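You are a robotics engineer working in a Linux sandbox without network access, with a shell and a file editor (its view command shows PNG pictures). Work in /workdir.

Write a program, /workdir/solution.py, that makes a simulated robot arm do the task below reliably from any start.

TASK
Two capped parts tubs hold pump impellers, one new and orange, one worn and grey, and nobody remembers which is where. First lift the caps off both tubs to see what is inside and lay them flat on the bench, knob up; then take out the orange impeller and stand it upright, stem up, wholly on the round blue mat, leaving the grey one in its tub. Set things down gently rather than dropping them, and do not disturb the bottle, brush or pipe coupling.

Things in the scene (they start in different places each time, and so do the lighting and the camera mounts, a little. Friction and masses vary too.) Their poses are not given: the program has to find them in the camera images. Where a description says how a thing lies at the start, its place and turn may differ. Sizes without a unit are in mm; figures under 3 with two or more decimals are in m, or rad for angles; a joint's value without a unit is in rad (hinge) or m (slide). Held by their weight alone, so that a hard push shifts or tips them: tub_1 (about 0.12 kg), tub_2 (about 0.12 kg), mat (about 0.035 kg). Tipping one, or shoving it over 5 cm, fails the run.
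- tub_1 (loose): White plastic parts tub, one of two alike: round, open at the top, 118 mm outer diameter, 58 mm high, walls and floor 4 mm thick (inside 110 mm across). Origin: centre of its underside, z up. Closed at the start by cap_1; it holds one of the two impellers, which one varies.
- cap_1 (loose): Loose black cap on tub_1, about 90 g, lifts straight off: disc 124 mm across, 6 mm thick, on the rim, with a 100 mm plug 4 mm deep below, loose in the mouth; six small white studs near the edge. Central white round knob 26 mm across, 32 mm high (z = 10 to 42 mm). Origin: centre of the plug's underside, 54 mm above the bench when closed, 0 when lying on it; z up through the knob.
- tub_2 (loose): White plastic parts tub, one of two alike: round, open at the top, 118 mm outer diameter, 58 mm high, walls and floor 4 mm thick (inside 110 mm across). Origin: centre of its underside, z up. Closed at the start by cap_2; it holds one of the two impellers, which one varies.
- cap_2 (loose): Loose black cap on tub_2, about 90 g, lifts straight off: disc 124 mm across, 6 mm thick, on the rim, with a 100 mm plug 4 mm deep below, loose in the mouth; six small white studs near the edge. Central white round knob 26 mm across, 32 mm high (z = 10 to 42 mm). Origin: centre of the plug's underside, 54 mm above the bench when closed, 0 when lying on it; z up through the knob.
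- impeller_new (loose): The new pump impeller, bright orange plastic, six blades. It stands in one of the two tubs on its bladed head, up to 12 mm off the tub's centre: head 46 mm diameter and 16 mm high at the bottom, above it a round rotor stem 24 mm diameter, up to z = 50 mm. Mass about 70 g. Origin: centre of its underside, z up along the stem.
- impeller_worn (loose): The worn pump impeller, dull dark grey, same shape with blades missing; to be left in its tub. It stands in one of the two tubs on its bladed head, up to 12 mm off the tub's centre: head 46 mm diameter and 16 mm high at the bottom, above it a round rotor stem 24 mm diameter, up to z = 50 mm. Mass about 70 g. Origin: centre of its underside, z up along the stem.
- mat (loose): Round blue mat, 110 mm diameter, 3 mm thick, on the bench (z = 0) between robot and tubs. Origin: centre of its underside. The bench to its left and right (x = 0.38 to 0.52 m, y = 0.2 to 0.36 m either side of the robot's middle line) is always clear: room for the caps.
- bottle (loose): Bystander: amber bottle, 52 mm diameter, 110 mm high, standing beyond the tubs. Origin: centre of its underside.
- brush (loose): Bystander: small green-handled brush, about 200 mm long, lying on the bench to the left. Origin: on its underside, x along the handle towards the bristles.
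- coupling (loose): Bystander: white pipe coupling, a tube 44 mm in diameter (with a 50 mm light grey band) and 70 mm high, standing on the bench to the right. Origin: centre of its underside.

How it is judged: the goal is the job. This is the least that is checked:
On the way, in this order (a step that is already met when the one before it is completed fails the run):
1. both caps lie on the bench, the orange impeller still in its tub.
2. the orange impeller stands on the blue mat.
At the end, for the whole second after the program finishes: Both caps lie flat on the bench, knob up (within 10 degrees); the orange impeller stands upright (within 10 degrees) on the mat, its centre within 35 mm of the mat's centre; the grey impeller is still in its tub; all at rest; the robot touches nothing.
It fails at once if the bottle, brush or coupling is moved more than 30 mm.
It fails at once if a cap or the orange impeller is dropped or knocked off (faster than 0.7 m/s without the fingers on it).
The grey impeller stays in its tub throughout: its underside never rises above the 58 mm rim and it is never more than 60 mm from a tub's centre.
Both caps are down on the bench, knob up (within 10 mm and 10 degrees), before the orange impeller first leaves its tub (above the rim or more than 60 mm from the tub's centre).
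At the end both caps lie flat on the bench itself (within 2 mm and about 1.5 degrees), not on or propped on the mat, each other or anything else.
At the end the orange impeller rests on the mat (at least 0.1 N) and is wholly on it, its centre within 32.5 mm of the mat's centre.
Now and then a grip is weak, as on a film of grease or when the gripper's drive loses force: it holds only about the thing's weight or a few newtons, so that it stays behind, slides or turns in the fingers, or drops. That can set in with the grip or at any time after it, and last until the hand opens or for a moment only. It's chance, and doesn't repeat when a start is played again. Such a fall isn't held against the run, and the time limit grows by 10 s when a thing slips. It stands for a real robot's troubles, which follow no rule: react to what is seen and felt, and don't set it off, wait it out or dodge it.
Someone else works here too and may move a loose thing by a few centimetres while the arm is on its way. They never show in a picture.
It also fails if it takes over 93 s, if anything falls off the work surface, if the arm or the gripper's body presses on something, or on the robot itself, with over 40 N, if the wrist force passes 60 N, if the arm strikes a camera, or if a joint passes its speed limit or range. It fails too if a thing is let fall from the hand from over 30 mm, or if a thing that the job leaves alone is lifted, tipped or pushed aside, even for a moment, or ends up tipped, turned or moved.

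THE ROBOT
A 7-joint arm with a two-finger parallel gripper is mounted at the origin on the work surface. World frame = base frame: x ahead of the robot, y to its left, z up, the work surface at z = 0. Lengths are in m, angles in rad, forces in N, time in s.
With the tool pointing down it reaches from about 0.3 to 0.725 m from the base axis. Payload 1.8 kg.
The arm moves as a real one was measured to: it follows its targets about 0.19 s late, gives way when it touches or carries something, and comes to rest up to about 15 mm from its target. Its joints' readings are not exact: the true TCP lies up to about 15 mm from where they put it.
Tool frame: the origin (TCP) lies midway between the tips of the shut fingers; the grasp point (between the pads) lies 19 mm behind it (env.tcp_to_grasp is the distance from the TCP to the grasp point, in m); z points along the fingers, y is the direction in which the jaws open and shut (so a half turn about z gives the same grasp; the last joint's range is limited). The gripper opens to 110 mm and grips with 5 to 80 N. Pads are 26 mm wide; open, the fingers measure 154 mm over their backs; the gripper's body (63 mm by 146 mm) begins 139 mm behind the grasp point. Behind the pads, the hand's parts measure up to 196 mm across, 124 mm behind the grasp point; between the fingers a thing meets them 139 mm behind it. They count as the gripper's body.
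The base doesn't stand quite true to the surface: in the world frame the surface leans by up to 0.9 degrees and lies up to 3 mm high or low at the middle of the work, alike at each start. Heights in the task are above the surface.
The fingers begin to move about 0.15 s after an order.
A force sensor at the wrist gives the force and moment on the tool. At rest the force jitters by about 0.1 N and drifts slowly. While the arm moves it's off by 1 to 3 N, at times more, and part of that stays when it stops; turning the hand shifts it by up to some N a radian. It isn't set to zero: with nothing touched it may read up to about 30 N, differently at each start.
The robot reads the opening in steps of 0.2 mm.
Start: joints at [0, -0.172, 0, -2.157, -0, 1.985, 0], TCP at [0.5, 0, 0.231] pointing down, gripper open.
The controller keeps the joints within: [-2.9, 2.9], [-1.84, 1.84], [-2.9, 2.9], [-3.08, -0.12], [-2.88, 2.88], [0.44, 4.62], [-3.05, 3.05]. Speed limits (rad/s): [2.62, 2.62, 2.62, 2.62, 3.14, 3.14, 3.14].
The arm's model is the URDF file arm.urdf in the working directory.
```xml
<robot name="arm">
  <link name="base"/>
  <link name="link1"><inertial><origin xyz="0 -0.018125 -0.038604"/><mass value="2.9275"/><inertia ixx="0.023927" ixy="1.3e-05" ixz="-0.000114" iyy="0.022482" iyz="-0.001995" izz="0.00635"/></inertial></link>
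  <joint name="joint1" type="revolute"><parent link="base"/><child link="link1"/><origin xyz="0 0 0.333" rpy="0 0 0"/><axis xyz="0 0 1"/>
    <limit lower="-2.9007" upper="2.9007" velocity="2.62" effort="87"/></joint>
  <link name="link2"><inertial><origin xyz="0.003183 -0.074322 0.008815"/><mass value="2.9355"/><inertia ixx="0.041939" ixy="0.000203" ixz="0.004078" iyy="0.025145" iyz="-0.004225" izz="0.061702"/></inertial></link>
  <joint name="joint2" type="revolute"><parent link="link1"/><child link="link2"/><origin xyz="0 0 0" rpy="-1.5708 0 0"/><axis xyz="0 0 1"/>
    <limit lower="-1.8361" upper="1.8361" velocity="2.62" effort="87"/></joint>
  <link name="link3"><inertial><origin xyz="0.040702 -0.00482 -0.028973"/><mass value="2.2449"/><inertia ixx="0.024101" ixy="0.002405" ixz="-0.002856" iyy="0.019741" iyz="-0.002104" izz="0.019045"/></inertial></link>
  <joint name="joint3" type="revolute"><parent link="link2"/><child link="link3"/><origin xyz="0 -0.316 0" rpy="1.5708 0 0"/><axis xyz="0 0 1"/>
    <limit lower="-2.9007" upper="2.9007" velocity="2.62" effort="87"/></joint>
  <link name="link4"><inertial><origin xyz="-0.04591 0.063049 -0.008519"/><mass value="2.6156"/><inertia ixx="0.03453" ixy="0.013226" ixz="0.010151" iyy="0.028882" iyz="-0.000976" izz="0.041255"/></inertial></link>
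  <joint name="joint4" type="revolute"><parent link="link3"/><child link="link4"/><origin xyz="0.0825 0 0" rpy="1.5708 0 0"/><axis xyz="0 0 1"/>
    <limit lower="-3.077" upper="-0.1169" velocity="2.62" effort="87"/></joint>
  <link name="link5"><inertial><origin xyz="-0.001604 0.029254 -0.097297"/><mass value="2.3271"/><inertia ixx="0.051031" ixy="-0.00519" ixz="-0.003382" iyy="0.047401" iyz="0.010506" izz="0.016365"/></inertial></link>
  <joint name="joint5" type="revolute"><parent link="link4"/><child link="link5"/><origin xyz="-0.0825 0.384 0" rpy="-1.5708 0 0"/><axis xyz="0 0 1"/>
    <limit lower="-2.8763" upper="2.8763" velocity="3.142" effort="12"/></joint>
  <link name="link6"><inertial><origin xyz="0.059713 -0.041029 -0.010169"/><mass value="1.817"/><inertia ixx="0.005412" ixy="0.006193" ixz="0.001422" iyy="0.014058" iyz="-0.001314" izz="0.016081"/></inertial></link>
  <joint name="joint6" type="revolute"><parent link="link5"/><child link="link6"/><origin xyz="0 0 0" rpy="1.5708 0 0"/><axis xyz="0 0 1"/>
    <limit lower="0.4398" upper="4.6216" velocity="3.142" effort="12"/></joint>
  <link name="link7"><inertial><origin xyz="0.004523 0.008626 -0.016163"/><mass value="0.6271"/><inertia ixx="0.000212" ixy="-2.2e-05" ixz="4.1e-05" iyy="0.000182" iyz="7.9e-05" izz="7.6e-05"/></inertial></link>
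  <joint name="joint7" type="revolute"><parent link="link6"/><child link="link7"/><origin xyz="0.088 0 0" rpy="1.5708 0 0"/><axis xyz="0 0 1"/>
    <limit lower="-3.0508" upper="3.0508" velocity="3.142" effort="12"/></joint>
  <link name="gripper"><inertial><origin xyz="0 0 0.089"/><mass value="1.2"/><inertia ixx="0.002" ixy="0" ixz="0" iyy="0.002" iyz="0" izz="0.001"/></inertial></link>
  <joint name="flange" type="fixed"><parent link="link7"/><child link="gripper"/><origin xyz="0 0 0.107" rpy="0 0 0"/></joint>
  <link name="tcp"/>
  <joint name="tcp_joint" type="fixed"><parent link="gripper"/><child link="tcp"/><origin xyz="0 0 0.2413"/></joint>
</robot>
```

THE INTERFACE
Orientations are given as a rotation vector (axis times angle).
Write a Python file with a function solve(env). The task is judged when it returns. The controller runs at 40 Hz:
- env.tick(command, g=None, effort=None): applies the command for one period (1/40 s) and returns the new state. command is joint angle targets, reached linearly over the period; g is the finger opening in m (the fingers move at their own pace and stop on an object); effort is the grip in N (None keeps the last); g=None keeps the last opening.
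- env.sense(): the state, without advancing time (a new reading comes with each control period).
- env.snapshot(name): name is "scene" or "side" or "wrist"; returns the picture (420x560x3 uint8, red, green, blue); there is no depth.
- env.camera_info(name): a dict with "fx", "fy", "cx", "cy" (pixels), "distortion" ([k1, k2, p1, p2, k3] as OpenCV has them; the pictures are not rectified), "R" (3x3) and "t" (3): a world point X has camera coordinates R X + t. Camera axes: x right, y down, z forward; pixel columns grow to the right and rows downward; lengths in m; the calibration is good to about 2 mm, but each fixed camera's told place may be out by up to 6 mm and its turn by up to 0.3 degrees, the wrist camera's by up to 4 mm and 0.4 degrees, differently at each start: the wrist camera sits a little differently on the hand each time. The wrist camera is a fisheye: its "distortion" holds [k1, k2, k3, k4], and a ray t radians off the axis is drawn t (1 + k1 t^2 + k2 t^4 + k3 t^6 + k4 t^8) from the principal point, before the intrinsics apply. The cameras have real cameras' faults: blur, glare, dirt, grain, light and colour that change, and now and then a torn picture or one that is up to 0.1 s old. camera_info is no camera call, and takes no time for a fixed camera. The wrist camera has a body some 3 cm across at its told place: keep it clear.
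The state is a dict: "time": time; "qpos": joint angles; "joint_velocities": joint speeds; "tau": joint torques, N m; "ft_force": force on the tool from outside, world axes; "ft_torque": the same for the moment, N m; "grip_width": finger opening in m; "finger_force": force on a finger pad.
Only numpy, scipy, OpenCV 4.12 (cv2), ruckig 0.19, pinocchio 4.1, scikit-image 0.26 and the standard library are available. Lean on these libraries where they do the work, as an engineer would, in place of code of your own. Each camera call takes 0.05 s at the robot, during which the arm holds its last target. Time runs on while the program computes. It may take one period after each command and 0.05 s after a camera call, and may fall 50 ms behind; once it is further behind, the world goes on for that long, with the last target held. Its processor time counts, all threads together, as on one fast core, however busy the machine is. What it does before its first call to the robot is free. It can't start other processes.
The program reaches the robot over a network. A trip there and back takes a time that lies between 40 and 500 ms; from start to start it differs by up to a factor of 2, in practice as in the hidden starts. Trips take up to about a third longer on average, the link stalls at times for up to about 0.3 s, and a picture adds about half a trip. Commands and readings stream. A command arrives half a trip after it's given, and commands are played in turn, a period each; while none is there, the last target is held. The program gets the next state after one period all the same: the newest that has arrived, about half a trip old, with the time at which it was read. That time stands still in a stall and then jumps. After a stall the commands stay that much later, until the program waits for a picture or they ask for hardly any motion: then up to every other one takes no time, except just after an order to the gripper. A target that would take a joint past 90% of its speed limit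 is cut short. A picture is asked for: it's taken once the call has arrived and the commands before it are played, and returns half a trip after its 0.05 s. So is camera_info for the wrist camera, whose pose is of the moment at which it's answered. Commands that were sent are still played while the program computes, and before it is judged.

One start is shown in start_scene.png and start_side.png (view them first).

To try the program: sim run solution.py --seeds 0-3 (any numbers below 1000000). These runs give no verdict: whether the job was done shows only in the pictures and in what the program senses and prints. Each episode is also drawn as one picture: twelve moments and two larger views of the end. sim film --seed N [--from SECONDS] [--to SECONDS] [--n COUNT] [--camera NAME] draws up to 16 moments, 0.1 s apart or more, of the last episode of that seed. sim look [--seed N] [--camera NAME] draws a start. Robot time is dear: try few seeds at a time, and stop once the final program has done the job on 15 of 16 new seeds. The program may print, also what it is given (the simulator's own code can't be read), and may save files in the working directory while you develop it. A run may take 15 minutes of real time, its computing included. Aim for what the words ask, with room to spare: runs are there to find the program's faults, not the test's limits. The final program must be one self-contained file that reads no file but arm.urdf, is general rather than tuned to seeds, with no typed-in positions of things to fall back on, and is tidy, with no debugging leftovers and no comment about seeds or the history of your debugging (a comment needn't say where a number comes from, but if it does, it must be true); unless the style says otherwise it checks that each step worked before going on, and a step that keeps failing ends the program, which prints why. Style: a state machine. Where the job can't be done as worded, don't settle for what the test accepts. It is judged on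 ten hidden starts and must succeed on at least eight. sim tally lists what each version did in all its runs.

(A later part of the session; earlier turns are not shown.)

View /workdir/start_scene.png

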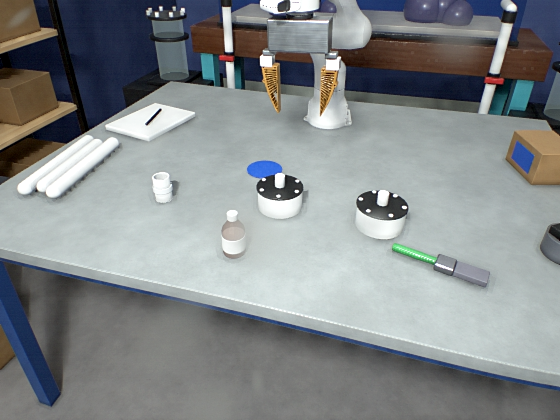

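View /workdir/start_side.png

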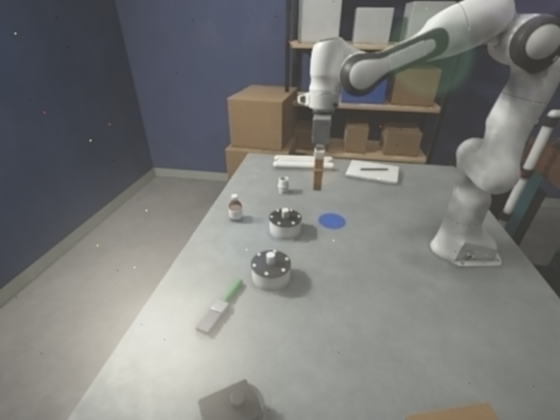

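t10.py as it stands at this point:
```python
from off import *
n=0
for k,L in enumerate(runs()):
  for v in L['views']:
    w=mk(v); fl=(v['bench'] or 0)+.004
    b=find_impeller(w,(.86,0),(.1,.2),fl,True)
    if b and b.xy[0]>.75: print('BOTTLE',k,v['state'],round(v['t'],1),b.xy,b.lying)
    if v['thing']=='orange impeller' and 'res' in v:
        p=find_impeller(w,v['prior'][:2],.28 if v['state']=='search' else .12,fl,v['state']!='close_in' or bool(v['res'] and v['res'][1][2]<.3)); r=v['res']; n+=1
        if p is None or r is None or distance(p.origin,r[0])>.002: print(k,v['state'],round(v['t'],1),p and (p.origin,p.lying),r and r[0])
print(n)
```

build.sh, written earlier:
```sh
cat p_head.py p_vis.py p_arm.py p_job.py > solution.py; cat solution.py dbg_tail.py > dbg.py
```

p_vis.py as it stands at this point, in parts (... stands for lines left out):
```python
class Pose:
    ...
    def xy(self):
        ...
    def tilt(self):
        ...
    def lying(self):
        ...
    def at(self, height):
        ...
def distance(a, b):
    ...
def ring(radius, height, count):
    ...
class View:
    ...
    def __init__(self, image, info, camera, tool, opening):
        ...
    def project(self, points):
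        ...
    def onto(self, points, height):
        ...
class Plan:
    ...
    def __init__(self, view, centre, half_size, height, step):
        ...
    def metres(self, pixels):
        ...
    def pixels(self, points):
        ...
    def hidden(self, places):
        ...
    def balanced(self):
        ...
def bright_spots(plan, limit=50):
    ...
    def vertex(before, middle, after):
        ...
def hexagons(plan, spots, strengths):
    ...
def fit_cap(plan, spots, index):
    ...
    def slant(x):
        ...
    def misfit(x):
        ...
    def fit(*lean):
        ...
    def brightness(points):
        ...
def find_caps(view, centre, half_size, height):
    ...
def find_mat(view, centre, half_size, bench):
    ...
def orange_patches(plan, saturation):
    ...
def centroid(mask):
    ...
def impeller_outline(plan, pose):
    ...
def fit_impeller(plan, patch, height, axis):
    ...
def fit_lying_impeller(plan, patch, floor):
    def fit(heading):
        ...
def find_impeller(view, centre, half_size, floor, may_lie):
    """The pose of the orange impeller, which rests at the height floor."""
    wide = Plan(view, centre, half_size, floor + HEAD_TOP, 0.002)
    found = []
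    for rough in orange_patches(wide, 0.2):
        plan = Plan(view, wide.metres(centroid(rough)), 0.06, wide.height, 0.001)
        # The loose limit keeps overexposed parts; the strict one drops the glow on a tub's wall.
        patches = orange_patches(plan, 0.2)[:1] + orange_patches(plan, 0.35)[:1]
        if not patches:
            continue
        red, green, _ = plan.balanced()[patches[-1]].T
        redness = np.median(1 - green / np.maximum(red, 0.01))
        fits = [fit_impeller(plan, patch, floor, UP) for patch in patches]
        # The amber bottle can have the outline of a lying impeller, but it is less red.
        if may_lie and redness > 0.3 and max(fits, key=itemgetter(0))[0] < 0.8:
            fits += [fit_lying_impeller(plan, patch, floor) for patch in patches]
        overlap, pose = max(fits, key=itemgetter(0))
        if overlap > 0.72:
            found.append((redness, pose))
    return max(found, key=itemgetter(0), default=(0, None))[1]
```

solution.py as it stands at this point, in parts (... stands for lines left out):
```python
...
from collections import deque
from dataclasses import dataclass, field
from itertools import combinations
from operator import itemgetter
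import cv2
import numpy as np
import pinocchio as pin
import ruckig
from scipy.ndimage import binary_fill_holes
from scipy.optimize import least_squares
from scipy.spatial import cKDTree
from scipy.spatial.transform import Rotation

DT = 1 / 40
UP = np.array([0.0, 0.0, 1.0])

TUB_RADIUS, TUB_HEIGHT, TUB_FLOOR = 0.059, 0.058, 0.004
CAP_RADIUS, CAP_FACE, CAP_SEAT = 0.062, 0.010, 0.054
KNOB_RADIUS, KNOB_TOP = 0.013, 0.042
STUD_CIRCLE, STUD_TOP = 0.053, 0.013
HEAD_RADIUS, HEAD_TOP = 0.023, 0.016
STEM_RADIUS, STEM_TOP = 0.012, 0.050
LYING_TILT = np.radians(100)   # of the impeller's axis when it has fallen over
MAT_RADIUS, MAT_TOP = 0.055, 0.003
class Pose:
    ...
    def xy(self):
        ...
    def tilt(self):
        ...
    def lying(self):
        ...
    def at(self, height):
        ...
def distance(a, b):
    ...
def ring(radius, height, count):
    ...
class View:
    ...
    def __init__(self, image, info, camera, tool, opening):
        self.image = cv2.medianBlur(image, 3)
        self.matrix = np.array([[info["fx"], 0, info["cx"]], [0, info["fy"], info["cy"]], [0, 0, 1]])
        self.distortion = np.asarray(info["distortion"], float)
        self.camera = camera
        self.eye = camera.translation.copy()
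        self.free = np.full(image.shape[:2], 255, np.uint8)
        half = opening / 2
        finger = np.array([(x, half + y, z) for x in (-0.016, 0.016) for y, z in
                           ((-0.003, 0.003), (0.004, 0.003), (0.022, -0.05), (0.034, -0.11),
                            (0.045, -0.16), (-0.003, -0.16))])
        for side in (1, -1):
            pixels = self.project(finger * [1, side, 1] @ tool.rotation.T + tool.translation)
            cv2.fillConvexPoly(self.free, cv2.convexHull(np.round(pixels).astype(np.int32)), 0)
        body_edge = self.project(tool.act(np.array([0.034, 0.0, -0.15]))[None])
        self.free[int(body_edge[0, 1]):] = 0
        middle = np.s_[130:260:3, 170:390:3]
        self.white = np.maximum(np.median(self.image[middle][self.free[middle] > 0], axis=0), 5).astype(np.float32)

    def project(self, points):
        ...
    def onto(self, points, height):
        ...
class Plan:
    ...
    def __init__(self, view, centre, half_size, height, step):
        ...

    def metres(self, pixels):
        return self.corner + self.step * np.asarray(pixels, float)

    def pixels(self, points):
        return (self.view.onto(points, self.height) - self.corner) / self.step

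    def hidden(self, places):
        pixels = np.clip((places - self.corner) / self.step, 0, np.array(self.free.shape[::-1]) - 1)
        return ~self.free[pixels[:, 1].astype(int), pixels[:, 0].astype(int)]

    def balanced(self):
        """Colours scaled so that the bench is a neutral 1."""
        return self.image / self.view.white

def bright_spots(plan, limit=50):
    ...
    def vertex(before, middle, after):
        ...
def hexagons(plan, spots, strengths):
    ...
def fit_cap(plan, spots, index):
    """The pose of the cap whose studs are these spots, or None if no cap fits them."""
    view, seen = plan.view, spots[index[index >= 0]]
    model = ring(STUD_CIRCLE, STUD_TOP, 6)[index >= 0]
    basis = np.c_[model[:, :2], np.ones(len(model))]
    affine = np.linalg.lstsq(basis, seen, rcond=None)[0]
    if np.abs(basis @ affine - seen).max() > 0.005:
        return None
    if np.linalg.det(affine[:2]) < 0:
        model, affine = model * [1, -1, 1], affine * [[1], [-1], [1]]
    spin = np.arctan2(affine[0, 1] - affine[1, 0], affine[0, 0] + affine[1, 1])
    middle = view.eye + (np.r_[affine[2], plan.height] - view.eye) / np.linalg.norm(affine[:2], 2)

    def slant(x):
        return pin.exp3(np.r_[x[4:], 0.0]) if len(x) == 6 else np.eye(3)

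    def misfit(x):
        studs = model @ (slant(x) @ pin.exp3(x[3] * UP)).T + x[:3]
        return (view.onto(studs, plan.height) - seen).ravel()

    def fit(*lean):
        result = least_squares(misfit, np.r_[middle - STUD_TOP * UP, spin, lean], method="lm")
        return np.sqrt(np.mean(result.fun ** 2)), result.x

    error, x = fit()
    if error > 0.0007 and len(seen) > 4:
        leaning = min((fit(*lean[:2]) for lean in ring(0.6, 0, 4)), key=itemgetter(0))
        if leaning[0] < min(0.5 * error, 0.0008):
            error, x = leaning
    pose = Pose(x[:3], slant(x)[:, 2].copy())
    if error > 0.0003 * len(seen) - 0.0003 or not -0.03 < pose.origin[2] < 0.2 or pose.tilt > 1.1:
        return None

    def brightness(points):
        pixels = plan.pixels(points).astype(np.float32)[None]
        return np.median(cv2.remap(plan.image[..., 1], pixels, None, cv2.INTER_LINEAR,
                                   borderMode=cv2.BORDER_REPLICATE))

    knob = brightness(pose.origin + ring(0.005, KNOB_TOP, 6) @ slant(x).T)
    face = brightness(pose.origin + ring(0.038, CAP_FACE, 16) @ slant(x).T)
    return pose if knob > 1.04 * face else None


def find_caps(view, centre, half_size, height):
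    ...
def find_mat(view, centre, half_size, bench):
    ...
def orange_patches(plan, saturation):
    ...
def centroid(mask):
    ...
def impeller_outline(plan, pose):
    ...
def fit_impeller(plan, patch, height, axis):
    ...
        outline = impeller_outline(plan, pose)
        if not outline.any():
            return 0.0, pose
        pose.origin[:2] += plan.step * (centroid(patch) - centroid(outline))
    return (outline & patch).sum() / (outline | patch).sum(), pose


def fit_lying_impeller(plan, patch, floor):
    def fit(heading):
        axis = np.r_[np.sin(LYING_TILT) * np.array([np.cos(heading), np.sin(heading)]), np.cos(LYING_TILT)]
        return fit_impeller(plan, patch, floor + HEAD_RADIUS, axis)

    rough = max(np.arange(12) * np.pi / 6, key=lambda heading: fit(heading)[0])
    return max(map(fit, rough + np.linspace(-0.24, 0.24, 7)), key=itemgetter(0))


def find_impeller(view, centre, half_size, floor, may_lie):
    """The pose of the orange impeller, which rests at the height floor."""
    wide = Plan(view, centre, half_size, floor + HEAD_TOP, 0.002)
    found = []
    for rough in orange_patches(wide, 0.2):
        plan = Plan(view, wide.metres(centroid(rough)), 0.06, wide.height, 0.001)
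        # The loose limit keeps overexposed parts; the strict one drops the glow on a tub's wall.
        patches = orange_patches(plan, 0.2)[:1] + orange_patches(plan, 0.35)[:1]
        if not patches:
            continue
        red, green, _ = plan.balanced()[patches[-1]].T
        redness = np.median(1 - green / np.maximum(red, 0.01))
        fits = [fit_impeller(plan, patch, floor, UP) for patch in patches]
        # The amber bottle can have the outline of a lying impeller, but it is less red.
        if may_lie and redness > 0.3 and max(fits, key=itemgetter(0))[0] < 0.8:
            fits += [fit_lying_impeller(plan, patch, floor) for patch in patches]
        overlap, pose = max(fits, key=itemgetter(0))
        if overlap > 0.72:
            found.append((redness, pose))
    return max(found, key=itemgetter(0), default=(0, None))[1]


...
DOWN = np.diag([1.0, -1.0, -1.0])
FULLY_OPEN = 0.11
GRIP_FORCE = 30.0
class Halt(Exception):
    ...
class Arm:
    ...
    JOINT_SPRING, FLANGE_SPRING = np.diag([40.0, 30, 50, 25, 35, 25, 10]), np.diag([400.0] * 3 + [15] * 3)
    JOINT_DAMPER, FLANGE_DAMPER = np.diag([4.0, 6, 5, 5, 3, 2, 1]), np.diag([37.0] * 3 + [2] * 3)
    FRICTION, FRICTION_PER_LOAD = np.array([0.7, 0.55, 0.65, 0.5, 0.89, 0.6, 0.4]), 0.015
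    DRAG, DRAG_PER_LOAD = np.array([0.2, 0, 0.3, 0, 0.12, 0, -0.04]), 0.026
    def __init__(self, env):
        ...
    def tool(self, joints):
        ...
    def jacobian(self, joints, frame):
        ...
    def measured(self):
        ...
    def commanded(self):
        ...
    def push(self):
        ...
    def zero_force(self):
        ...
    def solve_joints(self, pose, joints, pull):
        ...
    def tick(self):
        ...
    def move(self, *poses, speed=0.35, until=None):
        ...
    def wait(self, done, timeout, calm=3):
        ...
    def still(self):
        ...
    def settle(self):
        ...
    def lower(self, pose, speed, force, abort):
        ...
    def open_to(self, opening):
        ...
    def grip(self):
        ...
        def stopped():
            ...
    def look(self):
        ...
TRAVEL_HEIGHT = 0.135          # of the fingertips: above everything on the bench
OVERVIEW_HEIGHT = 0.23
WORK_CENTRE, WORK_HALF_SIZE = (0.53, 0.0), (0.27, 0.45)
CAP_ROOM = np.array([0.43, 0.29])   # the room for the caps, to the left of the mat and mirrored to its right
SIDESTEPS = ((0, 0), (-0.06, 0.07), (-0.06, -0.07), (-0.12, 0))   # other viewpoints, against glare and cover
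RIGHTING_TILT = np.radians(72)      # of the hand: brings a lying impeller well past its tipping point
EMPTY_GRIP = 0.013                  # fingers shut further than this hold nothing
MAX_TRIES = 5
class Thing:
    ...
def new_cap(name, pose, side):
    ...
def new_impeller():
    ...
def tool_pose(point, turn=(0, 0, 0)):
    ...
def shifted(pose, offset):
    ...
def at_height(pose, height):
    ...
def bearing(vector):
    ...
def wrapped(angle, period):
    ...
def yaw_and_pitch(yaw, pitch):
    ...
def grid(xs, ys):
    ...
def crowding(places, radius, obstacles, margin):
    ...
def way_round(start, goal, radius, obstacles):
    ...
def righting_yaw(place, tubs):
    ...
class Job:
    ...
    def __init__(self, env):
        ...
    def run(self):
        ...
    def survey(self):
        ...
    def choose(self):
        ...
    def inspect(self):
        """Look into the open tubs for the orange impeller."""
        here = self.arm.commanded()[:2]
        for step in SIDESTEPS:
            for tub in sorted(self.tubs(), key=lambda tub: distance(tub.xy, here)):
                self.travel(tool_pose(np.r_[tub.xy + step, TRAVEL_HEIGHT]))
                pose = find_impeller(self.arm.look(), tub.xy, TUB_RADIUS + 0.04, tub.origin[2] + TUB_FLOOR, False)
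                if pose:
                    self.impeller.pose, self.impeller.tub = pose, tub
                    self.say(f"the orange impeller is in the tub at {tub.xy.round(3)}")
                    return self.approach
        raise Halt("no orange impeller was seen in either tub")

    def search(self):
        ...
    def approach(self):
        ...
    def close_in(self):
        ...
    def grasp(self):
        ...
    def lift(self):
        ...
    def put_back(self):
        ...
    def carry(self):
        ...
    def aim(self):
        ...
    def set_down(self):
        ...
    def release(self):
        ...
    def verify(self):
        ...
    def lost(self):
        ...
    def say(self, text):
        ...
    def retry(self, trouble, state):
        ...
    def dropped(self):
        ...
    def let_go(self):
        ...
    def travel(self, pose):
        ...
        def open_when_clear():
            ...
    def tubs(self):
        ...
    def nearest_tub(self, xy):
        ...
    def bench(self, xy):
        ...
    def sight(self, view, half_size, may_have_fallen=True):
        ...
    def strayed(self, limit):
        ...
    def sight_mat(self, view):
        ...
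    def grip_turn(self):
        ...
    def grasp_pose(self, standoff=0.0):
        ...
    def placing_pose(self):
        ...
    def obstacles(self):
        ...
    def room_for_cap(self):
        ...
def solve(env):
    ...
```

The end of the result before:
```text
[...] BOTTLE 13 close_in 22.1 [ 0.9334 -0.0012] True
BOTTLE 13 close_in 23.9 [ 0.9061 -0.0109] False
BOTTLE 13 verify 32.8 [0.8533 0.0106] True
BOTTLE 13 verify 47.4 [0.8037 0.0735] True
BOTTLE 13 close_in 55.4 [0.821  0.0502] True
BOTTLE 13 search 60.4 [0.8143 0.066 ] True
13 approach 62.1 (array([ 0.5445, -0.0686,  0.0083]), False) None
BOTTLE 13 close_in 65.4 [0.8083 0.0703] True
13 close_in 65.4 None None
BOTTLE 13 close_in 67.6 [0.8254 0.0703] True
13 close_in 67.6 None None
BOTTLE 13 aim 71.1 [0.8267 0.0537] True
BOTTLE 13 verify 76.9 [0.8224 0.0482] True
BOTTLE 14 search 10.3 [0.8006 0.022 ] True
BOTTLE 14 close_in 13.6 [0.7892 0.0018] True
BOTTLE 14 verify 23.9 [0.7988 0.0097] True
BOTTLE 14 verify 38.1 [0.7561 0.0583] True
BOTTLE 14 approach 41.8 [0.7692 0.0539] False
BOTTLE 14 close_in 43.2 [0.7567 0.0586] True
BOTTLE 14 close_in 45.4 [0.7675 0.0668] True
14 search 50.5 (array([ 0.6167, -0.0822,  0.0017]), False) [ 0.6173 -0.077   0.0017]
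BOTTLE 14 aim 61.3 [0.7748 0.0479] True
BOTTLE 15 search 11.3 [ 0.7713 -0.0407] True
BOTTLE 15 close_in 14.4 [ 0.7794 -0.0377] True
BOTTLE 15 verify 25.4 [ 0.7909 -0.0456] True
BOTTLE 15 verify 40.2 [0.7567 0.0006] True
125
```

```bash
cd /workdir; python3 - <<'E'
s=open('p_vis.py').read()
s=s.replace("plan.balanced()[patches[-1]]","plan.balanced()[patches[0]]")
s=s.replace('''        fits = [fit_impeller(plan, patch, floor, UP) for patch in patches]
        # The amber bottle can have the outline of a lying impeller, but it is less red.
        if may_lie and redness > 0.3 and''','''        # The amber bottle is less red, but a part of it can have the outline of a lying impeller.
        vivid = redness > 0.28
        fits = [fit_impeller(plan, patch, floor, UP) for patch in patches[:2 if vivid else 1]]
        if vivid and may_lie and''')
open('p_vis.py','w').write(s)
E
sh build.sh; python3 t10.py
```

```text
0 approach 38.4 (array([ 0.5621,  0.2355, -0.0001]), False) None
BOTTLE 6 close_in 52.7 [0.998 0.001] True
8 search 57.1 (array([ 0.5859, -0.093 ,  0.0312]), True) None
8 search 58.6 (array([ 0.5883, -0.0906,  0.0312]), True) None
8 search 60.2 (array([ 0.5842, -0.0899,  0.0312]), True) None
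8 search 61.6 (array([ 0.5885, -0.0892,  0.0312]), True) None
8 search 63.3 (array([ 0.5846, -0.0961,  0.0312]), True) None
8 search 64.7 (array([ 0.5874, -0.0956,  0.0312]), True) None
8 search 66.5 (array([ 0.5825, -0.0945,  0.0312]), True) None
8 search 67.9 (array([ 0.5871, -0.0932,  0.0312]), True) None
9 close_in 45.3 (array([ 0.5834, -0.1511,  0.0065]), False) [ 0.5793 -0.1597  0.0065]
9 search 50.5 (array([ 0.4818, -0.0425,  0.0295]), True) None
9 search 51.8 (array([ 0.4822, -0.0395,  0.025 ]), True) None
9 search 53.5 (array([ 0.4806, -0.0424,  0.0295]), True) None
9 search 54.8 (array([ 0.4821, -0.0407,  0.0295]), True) None
9 search 56.3 (array([ 0.4822, -0.0468,  0.0295]), True) None
9 search 57.9 (array([ 0.4829, -0.0453,  0.025 ]), True) None
9 search 59.4 (array([ 0.4809, -0.0472,  0.0295]), True) None
9 search 60.8 (array([ 0.4824, -0.0458,  0.0295]), True) None
BOTTLE 10 search 10.8 [ 0.8302 -0.0808] False
10 search 57.0 (array([ 0.5352, -0.0441,  0.0265]), True) None
10 search 58.6 (array([ 0.5381, -0.0435,  0.0265]), True) None
10 search 60.1 (array([ 0.5317, -0.0458,  0.0309]), True) None
10 search 61.5 (array([ 0.5351, -0.0431,  0.0265]), True) None
10 search 63.2 (array([ 0.5357, -0.0487,  0.0265]), True) None
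10 search 64.5 (array([ 0.538 , -0.0488,  0.0265]), True) None
10 search 66.0 (array([ 0.5333, -0.0496,  0.0309]), True) None
10 search 67.5 (array([ 0.5357, -0.0485,  0.0265]), True) None
11 close_in 37.0 (array([ 0.5838, -0.1511,  0.0065]), False) [ 0.5821 -0.1532  0.0065]
12 search 43.0 None None
12 search 44.2 None None
BOTTLE 13 close_in 22.1 [0.8897 0.0059] False
BOTTLE 13 close_in 23.9 [ 0.9061 -0.0109] False
13 approach 62.1 (array([ 0.5445, -0.0686,  0.0083]), False) None
13 close_in 65.4 None None
13 close_in 67.6 None None
BOTTLE 14 close_in 13.6 [ 1.0096 -0.0553] True
BOTTLE 14 approach 41.8 [0.7692 0.0539] False
BOTTLE 14 close_in 45.4 [0.7759 0.079 ] False
14 search 50.5 (array([ 0.6167, -0.0822,  0.0017]), False) [ 0.6173 -0.077   0.0017]
125
```

```bash
cd /workdir; python3 - <<'E'
s=open('p_vis.py').read()
s=s.replace("if overlap > 0.72:","if overlap > 0.72 and distance(pose.xy, centre) < half_size and np.linalg.norm(pose.xy) < REACH:")
s=s.replace("        middle = np.s_[130:260:3, 170:390:3]\n","        middle = np.s_[130:260:3, 170:390:3]   # mostly bench\n")
s=s.replace('''    def hidden(self, places):
''','''    def hidden(self, places):
        """Which of these places the hand covers."""
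''')
s=s.replace('''def fit_lying_impeller(plan, patch, floor):
''','''def fit_lying_impeller(plan, patch, floor):
    """The best fit of an impeller on its side, over all the ways its stem may point."""
''')
s=s.replace('''    if error > 0.0003 * len(seen) - 0.0003 or not -0.03 < pose.origin[2] < 0.2 or pose.tilt > 1.1:''','''    if error > 0.0003 * (len(seen) - 1) or not -0.03 < pose.origin[2] < 0.2 or pose.tilt > 1.1:''')
s=s.replace('''        half = opening / 2
        finger = np.array([(x, half + y, z) for x in''','''        finger = np.array([(x, opening / 2 + y, z) for x in''')
open('p_vis.py','w').write(s)
s=open('p_head.py').read()
s=s.replace("DT = 1 / 40\n","DT = 1 / 40\nREACH = 0.76\n")
open('p_head.py','w').write(s)
s=open('p_job.py').read()
s=s.replace("tub.xy, TUB_RADIUS + 0.04, tub","tub.xy, TUB_RADIUS + 0.02, tub")
open('p_job.py','w').write(s)
E
sh build.sh; python3 t10.py | grep -v ' search'; python3 -m pyflakes solution.py 2>/dev/null; awk 'length>115' solution.py; sed -n 1,400p solution.py
```

```text
0 approach 38.4 (array([ 0.5621,  0.2355, -0.0001]), False) None
"""Uncap two parts tubs and stand the orange impeller on the blue mat.

Everything is measured with the wrist camera, and measured again from close by just
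before the fingers go in, so that the arm's joint errors cancel and a thing that was
moved meanwhile is followed. The job itself is the state machine in class Job.
Lengths are in m, angles in rad, forces in N.
"""
from collections import deque
from dataclasses import dataclass, field
from itertools import combinations
from operator import itemgetter

import cv2
import numpy as np
import pinocchio as pin
import ruckig
from scipy.ndimage import binary_fill_holes
from scipy.optimize import least_squares
from scipy.spatial import cKDTree
from scipy.spatial.transform import Rotation

DT = 1 / 40
REACH = 0.76
UP = np.array([0.0, 0.0, 1.0])

TUB_RADIUS, TUB_HEIGHT, TUB_FLOOR = 0.059, 0.058, 0.004
CAP_RADIUS, CAP_FACE, CAP_SEAT = 0.062, 0.010, 0.054
KNOB_RADIUS, KNOB_TOP = 0.013, 0.042
STUD_CIRCLE, STUD_TOP = 0.053, 0.013
HEAD_RADIUS, HEAD_TOP = 0.023, 0.016
STEM_RADIUS, STEM_TOP = 0.012, 0.050
LYING_TILT = np.radians(100)   # of the impeller's axis when it has fallen over
MAT_RADIUS, MAT_TOP = 0.055, 0.003


# ---------------------------------------------------------------- seeing

@dataclass
class Pose:
    """Origin and axis of a round thing."""
    origin: np.ndarray
    axis: np.ndarray = field(default_factory=UP.copy)

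    @property
    def xy(self):
        return self.origin[:2]

    @property
    def tilt(self):
        return float(np.arccos(np.clip(self.axis[2], -1, 1)))

    @property
    def lying(self):
        return self.tilt > 1.3

    def at(self, height):
        return self.origin + height * self.axis


def distance(a, b):
    return float(np.linalg.norm(np.subtract(a, b)))


def ring(radius, height, count):
    angles = np.arange(count) * 2 * np.pi / count
    return np.c_[radius * np.cos(angles), radius * np.sin(angles), np.full(count, height)]


class View:
    """A wrist picture, with the camera's pose and the pixels that the hand leaves free."""

    def __init__(self, image, info, camera, tool, opening):
        self.image = cv2.medianBlur(image, 3)
        self.matrix = np.array([[info["fx"], 0, info["cx"]], [0, info["fy"], info["cy"]], [0, 0, 1]])
        self.distortion = np.asarray(info["distortion"], float)
        self.camera = camera
        self.eye = camera.translation.copy()
        self.free = np.full(image.shape[:2], 255, np.uint8)
        finger = np.array([(x, opening / 2 + y, z) for x in (-0.016, 0.016) for y, z in
                           ((-0.003, 0.003), (0.004, 0.003), (0.022, -0.05), (0.034, -0.11),
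                            (0.045, -0.16), (-0.003, -0.16))])
        for side in (1, -1):
            pixels = self.project(finger * [1, side, 1] @ tool.rotation.T + tool.translation)
            cv2.fillConvexPoly(self.free, cv2.convexHull(np.round(pixels).astype(np.int32)), 0)
        body_edge = self.project(tool.act(np.array([0.034, 0.0, -0.15]))[None])
        self.free[int(body_edge[0, 1]):] = 0
        middle = np.s_[130:260:3, 170:390:3]   # mostly bench
        self.white = np.maximum(np.median(self.image[middle][self.free[middle] > 0], axis=0), 5).astype(np.float32)

    def project(self, points):
        local = (points - self.eye) @ self.camera.rotation
        pixels, _ = cv2.fisheye.projectPoints(local[:, None], np.zeros(3), np.zeros(3),
                                              self.matrix, self.distortion)
        return pixels[:, 0]

    def onto(self, points, height):
        """Where the lines of sight through the points meet a level plane."""
        rays = points - self.eye
        return self.eye[:2] + rays[..., :2] * ((height - self.eye[2]) / rays[..., 2:])


class Plan:
    """A view redrawn to scale on a level plane: columns run along x, rows along y."""

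    def __init__(self, view, centre, half_size, height, step):
        self.view, self.height, self.step = view, height, step
        half_size = np.broadcast_to(half_size, 2)
        self.corner = np.asarray(centre) - half_size
        size = tuple(int(n) for n in 2 * half_size / step)
        rays = np.c_[[step, 0, 0], [0, step, 0], np.r_[self.corner, height] - view.eye]
        maps = cv2.fisheye.initUndistortRectifyMap(
            view.matrix, view.distortion, np.linalg.inv(view.camera.rotation.T @ rays),
            np.eye(3), size, cv2.CV_32FC1)
        self.image = cv2.remap(view.image, *maps, cv2.INTER_CUBIC).astype(np.float32)
        self.free = cv2.remap(view.free, *maps, cv2.INTER_NEAREST) > 0

    def metres(self, pixels):
        return self.corner + self.step * np.asarray(pixels, float)

    def pixels(self, points):
        return (self.view.onto(points, self.height) - self.corner) / self.step

    def hidden(self, places):
        """Which of these places the hand covers."""
        pixels = np.clip((places - self.corner) / self.step, 0, np.array(self.free.shape[::-1]) - 1)
        return ~self.free[pixels[:, 1].astype(int), pixels[:, 0].astype(int)]

    def balanced(self):
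        """Colours scaled so that the bench is a neutral 1."""
        return self.image / self.view.white


def bright_spots(plan, limit=50):
    """Places and strengths of the stud-sized bright spots in a plan."""
    grey = plan.image[..., 1]
    sigma = 0.0033 / plan.step
    smooth = cv2.GaussianBlur(grey, (0, 0), sigma)
    xx, yy = cv2.Sobel(smooth, -1, 2, 0, scale=0.25), cv2.Sobel(smooth, -1, 0, 2, scale=0.25)
    xy = cv2.Sobel(smooth, -1, 1, 1, scale=0.25)
    strength = (-(xx + yy) / 2 - np.hypot((xx - yy) / 2, xy)) * sigma ** 2 / (smooth + 10)
    peak = (strength == cv2.dilate(strength, np.ones((7, 7)))) & (strength > 0.015) & plan.free
    rows, cols = np.nonzero(peak[1:-1, 1:-1])
    best = np.argsort(-strength[rows + 1, cols + 1])[:limit]
    rows, cols = rows[best] + 1, cols[best] + 1

    def vertex(before, middle, after):
        return 0.5 * (before - after) / np.minimum(before - 2 * middle + after, -1e-9)

    middle = strength[rows, cols]
    u = cols + vertex(strength[rows, cols - 1], middle, strength[rows, cols + 1])
    v = rows + vertex(strength[rows - 1, cols], middle, strength[rows + 1, cols])
    return plan.metres(np.c_[u, v]), middle


def hexagons(plan, spots, strengths):
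    """Sets of spots on a possibly slanted hexagon, best first; -1 marks a missing corner."""
    tree = cKDTree(spots)
    corner_turn = pin.exp3(2 * np.pi / 3 * UP)[:2, :2]
    found = {}
    for b, near in enumerate(tree.query_ball_point(spots, 1.45 * STUD_CIRCLE)):
        sides = [spots[i] - spots[b] for i in near if distance(spots[i], spots[b]) > 0.025]
        for one, two in [*combinations(sides, 2), *((side, corner_turn @ side) for side in sides)]:
            if not -0.85 < one @ two / np.sqrt((one @ one) * (two @ two)) < 0.15:
                continue
            corners = spots[b] + np.array([one, 0 * one, two, one + 2 * two, 2 * (one + two), 2 * one + two])
            gaps, index = tree.query(corners)
            index[gaps > 0.012] = -1
            members = frozenset(index[index >= 0])
            if len(members) >= 5 or len(members) == 4 and plan.hidden(corners[index < 0]).any():
                found[members] = (np.sqrt(strengths[list(members)]).sum(), index)
    return [index for _, index in sorted(found.values(), key=lambda item: -item[0])]


def fit_cap(plan, spots, index):
    """The pose of the cap whose studs are these spots, or None if no cap fits them."""
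    view, seen = plan.view, spots[index[index >= 0]]
    model = ring(STUD_CIRCLE, STUD_TOP, 6)[index >= 0]
    basis = np.c_[model[:, :2], np.ones(len(model))]
    affine = np.linalg.lstsq(basis, seen, rcond=None)[0]
    if np.abs(basis @ affine - seen).max() > 0.005:
        return None
    if np.linalg.det(affine[:2]) < 0:
        model, affine = model * [1, -1, 1], affine * [[1], [-1], [1]]
    spin = np.arctan2(affine[0, 1] - affine[1, 0], affine[0, 0] + affine[1, 1])
    middle = view.eye + (np.r_[affine[2], plan.height] - view.eye) / np.linalg.norm(affine[:2], 2)

    def slant(x):
        return pin.exp3(np.r_[x[4:], 0.0]) if len(x) == 6 else np.eye(3)

    def misfit(x):
        studs = model @ (slant(x) @ pin.exp3(x[3] * UP)).T + x[:3]
        return (view.onto(studs, plan.height) - seen).ravel()

    def fit(*lean):
        result = least_squares(misfit, np.r_[middle - STUD_TOP * UP, spin, lean], method="lm")
        return np.sqrt(np.mean(result.fun ** 2)), result.x

    error, x = fit()
    if error > 0.0007 and len(seen) > 4:
        leaning = min((fit(*lean[:2]) for lean in ring(0.6, 0, 4)), key=itemgetter(0))
        if leaning[0] < min(0.5 * error, 0.0008):
            error, x = leaning
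    pose = Pose(x[:3], slant(x)[:, 2].copy())
    if error > 0.0003 * (len(seen) - 1) or not -0.03 < pose.origin[2] < 0.2 or pose.tilt > 1.1:
        return None

    def brightness(points):
        pixels = plan.pixels(points).astype(np.float32)[None]
        return np.median(cv2.remap(plan.image[..., 1], pixels, None, cv2.INTER_LINEAR,
                                   borderMode=cv2.BORDER_REPLICATE))

    knob = brightness(pose.origin + ring(0.005, KNOB_TOP, 6) @ slant(x).T)
    face = brightness(pose.origin + ring(0.038, CAP_FACE, 16) @ slant(x).T)
    return pose if knob > 1.04 * face else None


def find_caps(view, centre, half_size, height):
    """All caps in an area, by their rings of studs; height is a guess at their origins'."""
    plan = Plan(view, centre, half_size, height + STUD_TOP, 0.0015)
    spots, strengths = bright_spots(plan)
    if len(spots) < 4:
        return []
    caps, candidates = [], hexagons(plan, spots, strengths)
    for _ in range(10):
        if not candidates:
            break
        pose = fit_cap(plan, spots, candidates.pop(0))
        if pose:
            caps.append(pose)
            taken = np.linalg.norm(spots - view.onto(pose.at(STUD_TOP), plan.height), axis=1) < 0.066
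            candidates = [index for index in candidates if taken[index[index >= 0]].sum() < 2]
    return caps


def find_mat(view, centre, half_size, bench):
    """The mat's pose, from a circle fitted round its blue, which may be partly hidden."""
    plan = Plan(view, centre, half_size, bench + MAT_TOP, 0.002)
    colour = cv2.GaussianBlur(plan.balanced(), (0, 0), 1)
    blueness = (colour[..., 2] - colour[..., :2].mean(axis=2)) * plan.free
    blue = (blueness > max(0.12, 0.35 * cv2.blur(blueness, (9, 9)).max())).astype(np.uint8)
    blue = cv2.morphologyEx(blue, cv2.MORPH_OPEN, np.ones((3, 3)))
    span = int(2 * MAT_RADIUS / plan.step)
    disc = cv2.getStructuringElement(cv2.MORPH_ELLIPSE, (span, span)).astype(np.float32)
    cover = cv2.filter2D(blue.astype(np.float32), -1, disc / disc.sum(), borderType=cv2.BORDER_CONSTANT)
    _, share, _, peak = cv2.minMaxLoc(cover)
    if share < 0.3:
        return None
    points = np.argwhere(blue)[:, ::-1]
    points = points[np.linalg.norm(points - peak, axis=1) < 0.7 * span]
    edge = plan.metres(cv2.convexHull(points.astype(np.int32))[:, 0])
    fit = least_squares(lambda xy: np.linalg.norm(edge - xy, axis=1) - MAT_RADIUS, edge.mean(axis=0),
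                        loss="cauchy", f_scale=0.002)
    return Pose(np.r_[fit.x, bench]) if np.median(np.abs(fit.fun)) < 0.005 else None


def orange_patches(plan, saturation):
    """The patches of orange in a plan that are big enough to be the impeller, largest first."""
    red, green, blue = np.moveaxis(cv2.GaussianBlur(plan.balanced(), (0, 0), 0.001 / plan.step), 2, 0)
    orange = (red - blue > saturation * red + 0.02) & (red > 1.08 * green) & plan.free
    orange = binary_fill_holes(cv2.morphologyEx(orange.astype(np.uint8), cv2.MORPH_OPEN, np.ones((3, 3))))
    _, labels, stats, _ = cv2.connectedComponentsWithStats(orange.astype(np.uint8))
    areas = stats[1:, cv2.CC_STAT_AREA] * plan.step ** 2
    return [labels == i + 1 for i in np.argsort(-areas)[:3] if areas[i] > 5e-4]


def centroid(mask):
    return np.argwhere(mask).mean(axis=0)[::-1]


def impeller_outline(plan, pose):
    """The pixels of a plan that an impeller in this pose would cover."""
    turn = Rotation.align_vectors(pose.axis, UP)[0].as_matrix()
    outline = np.zeros(plan.free.shape, np.uint8)
    for radius, low, high in ((HEAD_RADIUS, 0, HEAD_TOP), (STEM_RADIUS, HEAD_TOP, STEM_TOP)):
        points = pose.origin + np.r_[ring(radius, low, 20), ring(radius, high, 20)] @ turn.T
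        hull = cv2.convexHull(np.round(16 * plan.pixels(points)).astype(np.int32))
        cv2.fillConvexPoly(outline, hull, 1, shift=4)
    return (outline > 0) & plan.free


def fit_impeller(plan, patch, height, axis):
    """Slide an impeller's outline onto a patch; returns their overlap (0 to 1) and its pose."""
    pose = Pose(np.r_[plan.metres(centroid(patch)), height], axis)
    for _ in range(4):
        outline = impeller_outline(plan, pose)
        if not outline.any():
            return 0.0, pose
        pose.origin[:2] += plan.step * (centroid(patch) - centroid(outline))
    return (outline & patch).sum() / (outline | patch).sum(), pose


def fit_lying_impeller(plan, patch, floor):
    """The best fit of an impeller on its side, over all the ways its stem may point."""
    def fit(heading):
        axis = np.r_[np.sin(LYING_TILT) * np.array([np.cos(heading), np.sin(heading)]), np.cos(LYING_TILT)]
        return fit_impeller(plan, patch, floor + HEAD_RADIUS, axis)

    rough = max(np.arange(12) * np.pi / 6, key=lambda heading: fit(heading)[0])
    return max(map(fit, rough + np.linspace(-0.24, 0.24, 7)), key=itemgetter(0))


def find_impeller(view, centre, half_size, floor, may_lie):
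    """The pose of the orange impeller, which rests at the height floor."""
    wide = Plan(view, centre, half_size, floor + HEAD_TOP, 0.002)
    found = []
    for rough in orange_patches(wide, 0.2):
        plan = Plan(view, wide.metres(centroid(rough)), 0.06, wide.height, 0.001)
        # The loose limit keeps overexposed parts; the strict one drops the glow on a tub's wall.
        patches = orange_patches(plan, 0.2)[:1] + orange_patches(plan, 0.35)[:1]
        if not patches:
            continue
        red, green, _ = plan.balanced()[patches[0]].T
        redness = np.median(1 - green / np.maximum(red, 0.01))
        # The amber bottle is less red, but a part of it can have the outline of a lying impeller.
        vivid = redness > 0.28
        fits = [fit_impeller(plan, patch, floor, UP) for patch in patches[:2 if vivid else 1]]
        if vivid and may_lie and max(fits, key=itemgetter(0))[0] < 0.8:
            fits += [fit_lying_impeller(plan, patch, floor) for patch in patches]
        overlap, pose = max(fits, key=itemgetter(0))
        if overlap > 0.72 and distance(pose.xy, centre) < half_size and np.linalg.norm(pose.xy) < REACH:
            found.append((redness, pose))
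    return max(found, key=itemgetter(0), default=(0, None))[1]


# ---------------------------------------------------------------- moving

DOWN = np.diag([1.0, -1.0, -1.0])
FULLY_OPEN = 0.11
GRIP_FORCE = 30.0


class Halt(Exception):
    """The job cannot go on; the message says why."""


class Arm:
    """Cartesian moves. A tool pose is six numbers: the TCP, and a rotation vector from DOWN."""

    # The arm behaves as springs and dampers at the joints and at the flange, with dry friction
    # in the joints. Feeding these forward takes out most of its lag and of its resting error.
    JOINT_SPRING, FLANGE_SPRING = np.diag([40.0, 30, 50, 25, 35, 25, 10]), np.diag([400.0] * 3 + [15] * 3)
    JOINT_DAMPER, FLANGE_DAMPER = np.diag([4.0, 6, 5, 5, 3, 2, 1]), np.diag([37.0] * 3 + [2] * 3)
    FRICTION, FRICTION_PER_LOAD = np.array([0.7, 0.55, 0.65, 0.5, 0.89, 0.6, 0.4]), 0.015
    DRAG, DRAG_PER_LOAD = np.array([0.2, 0, 0.3, 0, 0.12, 0, -0.04]), 0.026

    def __init__(self, env):
        self.env = env
        self.model = pin.buildModelFromUrdf("arm.urdf")
        self.data = self.model.createData()
        self.tcp, self.flange = self.model.getFrameId("tcp"), self.model.getFrameId("gripper")
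        self.low, self.high = self.model.lowerPositionLimit + 0.05, self.model.upperPositionLimit - 0.05
        self.state = env.sense()
        self.home = np.array(self.state["qpos"])
        self.joints, self.rates = self.home.copy(), np.zeros(7)
        self.opening = FULLY_OPEN
        self.forces = deque([self.state["ft_force"]], maxlen=4)
        self.force_zero = self.state["ft_force"]
        self.planner, self.course = ruckig.Ruckig(6, DT), ruckig.InputParameter(6)
        self.course.synchronization = ruckig.Synchronization.Phase
        self.course.current_position = list(self.measured())
        self.lens = env.camera_info("wrist")
        camera = pin.SE3(np.array(self.lens["R"], float), np.array(self.lens["t"], float)).inverse()
        self.mount = self.tool(self.home).inverse() * camera

    def tool(self, joints):
        pin.framesForwardKinematics(self.model, self.data, np.asarray(joints, float))
        return self.data.oMf[self.tcp].copy()

    def jacobian(self, joints, frame):
        return pin.computeFrameJacobian(self.model, self.data, joints, frame, pin.LOCAL_WORLD_ALIGNED)

    def measured(self):
        tool = self.tool(self.state["qpos"])
        return np.r_[tool.translation, pin.log3(tool.rotation @ DOWN)]

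    def commanded(self):
        return np.array(self.course.current_position)

    def push(self):
        """The force on the tool since the last zero_force."""
        return np.mean(self.forces, axis=0) - self.force_zero

    def zero_force(self):
        self.force_zero = np.mean(self.forces, axis=0)

    def solve_joints(self, pose, joints, pull):
        """Damped inverse kinematics; pull draws the elbow towards its home posture."""
        rotation = pin.exp3(pose[3:]) @ DOWN
        for _ in range(4):
            tool = self.tool(joints)
            error = np.r_[pose[:3] - tool.translation, pin.log3(rotation @ tool.rotation.T)]
            jacobian = self.jacobian(joints, self.tcp)
            inverse = jacobian.T @ np.linalg.inv(jacobian @ jacobian.T + 1e-4 * np.eye(6))
            drift = pull * (self.home - joints)
            joints = np.clip(joints + drift + inverse @ (error - jacobian @ drift), self.low, self.high)
            pull = 0
        return joints, np.linalg.norm(error[:3])

    def tick(self):
        """One control period towards the commanded pose."""
Traceback (most recent call last):
  File "/workdir/t10.py", line 6, in <module>
    b=find_impeller(w,(.86,0),(.1,.2),fl,True)
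  File "/workdir/solution.py", line 320, in find_impeller
    if overlap > 0.72 and distance(pose.xy, centre) < half_size and np.linalg.norm(pose.xy) < REACH:
                          ^^^^^^^^^^^^^^^^^^^^^^^^^^^^^^^^^^^^^
TypeError: '<' not supported between instances of 'float' and 'tuple'
```

```bash
cd /workdir; sed -i 's/TUB_RADIUS, TUB_HEIGHT, TUB_FLOOR = 0.059, 0.058, 0.004/TUB_RADIUS, TUB_FLOOR = 0.059, 0.004/' p_head.py; sh build.sh; sed -i 's/(.86,0),(.1,.2)/(.86,0),.15/' t10.py; python3 t10.py | grep -v ' search'; sim run solution.py --seeds 100-107
```

```text
0 approach 38.4 (array([ 0.5621,  0.2355, -0.0001]), False) None
9 close_in 45.3 (array([ 0.5834, -0.1511,  0.0065]), False) [ 0.5793 -0.1597  0.0065]
11 close_in 37.0 (array([ 0.5838, -0.1511,  0.0065]), False) [ 0.5821 -0.1532  0.0065]
13 approach 62.1 (array([ 0.5445, -0.0686,  0.0083]), False) None
13 close_in 65.4 None None
13 close_in 67.6 None None
125
seed 100: ran (52.13 s, 0.07 s of it while the program computed)
  peaks (forces smoothed over 0.04 s; joint_speed as a share of its limit): {'wrist_N': 8.84, 'joint_speed': 0.4}
  printed:
     15.0 s  the left cap is in place, 266 mm from the mat's centre
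     30.5 s  the right cap is in place, 315 mm from the mat's centre
     34.7 s  the orange impeller is in the tub at [0.622 0.136]
     50.7 s  the orange impeller is in place, 6 mm from the mat's centre
     50.7 s  done: both caps lie on the bench and the orange impeller stands on the mat
seed 101: ran (49.59 s, 0.06 s of it while the program computed)
  peaks (forces smoothed over 0.04 s; joint_speed as a share of its limit): {'wrist_N': 8.94, 'joint_speed': 0.5}
  printed:
     14.2 s  the right cap is in place, 412 mm from the mat's centre
     28.6 s  the left cap is in place, 209 mm from the mat's centre
     32.5 s  the orange impeller is in the tub at [ 0.5   -0.238]
     48.2 s  the orange impeller is in place, 7 mm from the mat's centre
     48.2 s  done: both caps lie on the bench and the orange impeller stands on the mat
seed 102: ran (49.24 s, 0.06 s of it while the program computed)
  peaks (forces smoothed over 0.04 s; joint_speed as a share of its limit): {'wrist_N': 8.21, 'joint_speed': 0.43}; upsets: ['mat was moved 26 mm at 1.1 s']
  printed:
     14.4 s  the left cap is in place, 314 mm from the mat's centre
     29.3 s  the right cap is in place, 298 mm from the mat's centre
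     33.4 s  the orange impeller is in the tub at [0.571 0.15 ]
     47.9 s  the orange impeller is in place, 10 mm from the mat's centre
     47.9 s  done: both caps lie on the bench and the orange impeller stands on the mat
seed 103: ran (47.42 s, 0.08 s of it while the program computed)
  peaks (forces smoothed over 0.04 s; joint_speed as a share of its limit): {'wrist_N': 9.21, 'joint_speed': 0.41}; upsets: ['mat was moved 18 mm at 1.3 s']
  printed:
     14.0 s  the left cap is in place, 358 mm from the mat's centre
     28.3 s  the right cap is in place, 230 mm from the mat's centre
     31.9 s  the orange impeller is in the tub at [0.596 0.065]
     46.0 s  the orange impeller is in place, 7 mm from the mat's centre
     46.0 s  done: both caps lie on the bench and the orange impeller stands on the mat
seed 104: ran (47.13 s, 0.07 s of it while the program computed)
  peaks (forces smoothed over 0.04 s; joint_speed as a share of its limit): {'wrist_N': 9.45, 'joint_speed': 0.38}
  printed:
     13.6 s  the left cap is in place, 329 mm from the mat's centre
     28.0 s  the right cap is in place, 253 mm from the mat's centre
     31.8 s  the orange impeller is in the tub at [0.556 0.077]
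     45.8 s  the orange impeller is in place, 6 mm from the mat's centre
     45.8 s  done: both caps lie on the bench and the orange impeller stands on the mat
seed 105: ran (54.54 s, 0.07 s of it while the program computed)
  peaks (forces smoothed over 0.04 s; joint_speed as a share of its limit): {'wrist_N': 12.69, 'joint_speed': 0.27}; upsets: ['mat was moved 29 mm at 17.4 s']
  printed:
     16.2 s  the right cap is in place, 341 mm from the mat's centre
     32.1 s  the left cap is in place, 231 mm from the mat's centre
     36.4 s  the orange impeller is in the tub at [ 0.564 -0.216]
     53.1 s  the orange impeller is in place, 10 mm from the mat's centre
     53.1 s  done: both caps lie on the bench and the orange impeller stands on the mat
seed 106: ran (49.15 s, 0.15 s of it while the program computed)
  peaks (forces smoothed over 0.04 s; joint_speed as a share of its limit): {'wrist_N': 8.08, 'joint_speed': 0.49}
  printed:
     15.2 s  the right cap is in place, 167 mm from the mat's centre
     29.5 s  the left cap is in place, 492 mm from the mat's centre
     33.6 s  the orange impeller is in the tub at [ 0.673 -0.258]
     47.8 s  the orange impeller is in place, 5 mm from the mat's centre
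     47.8 s  done: both caps lie on the bench and the orange impeller stands on the mat
seed 107: ran (62.72 s, 0.17 s of it while the program computed)
  peaks (forces smoothed over 0.04 s; joint_speed as a share of its limit): {'wrist_N': 12.32, 'joint_speed': 0.37}
  printed:
     15.5 s  the right cap is in place, 252 mm from the mat's centre
     23.6 s  the left cap slipped from the fingers
     41.1 s  the left cap is in place, 327 mm from the mat's centre
     45.1 s  the orange impeller is in the tub at [ 0.577 -0.122]
     61.3 s  the orange impeller is in place, 9 mm from the mat's centre
     61.3 s  done: both caps lie on the bench and the orange impeller stands on the mat
seed 100 drawn, picture: /workdir/pics/film_27_100.png
seed 101 drawn, picture: /workdir/pics/film_27_101.png
seed 102 drawn, picture: /workdir/pics/film_27_102.png
seed 103 drawn, picture: /workdir/pics/film_27_103.png
seed 104 drawn, picture: /workdir/pics/film_27_104.png
seed 105 drawn, picture: /workdir/pics/film_27_105.png
seed 106 drawn, picture: /workdir/pics/film_27_106.png
seed 107 drawn, picture: /workdir/pics/film_27_107.png
8 run
```

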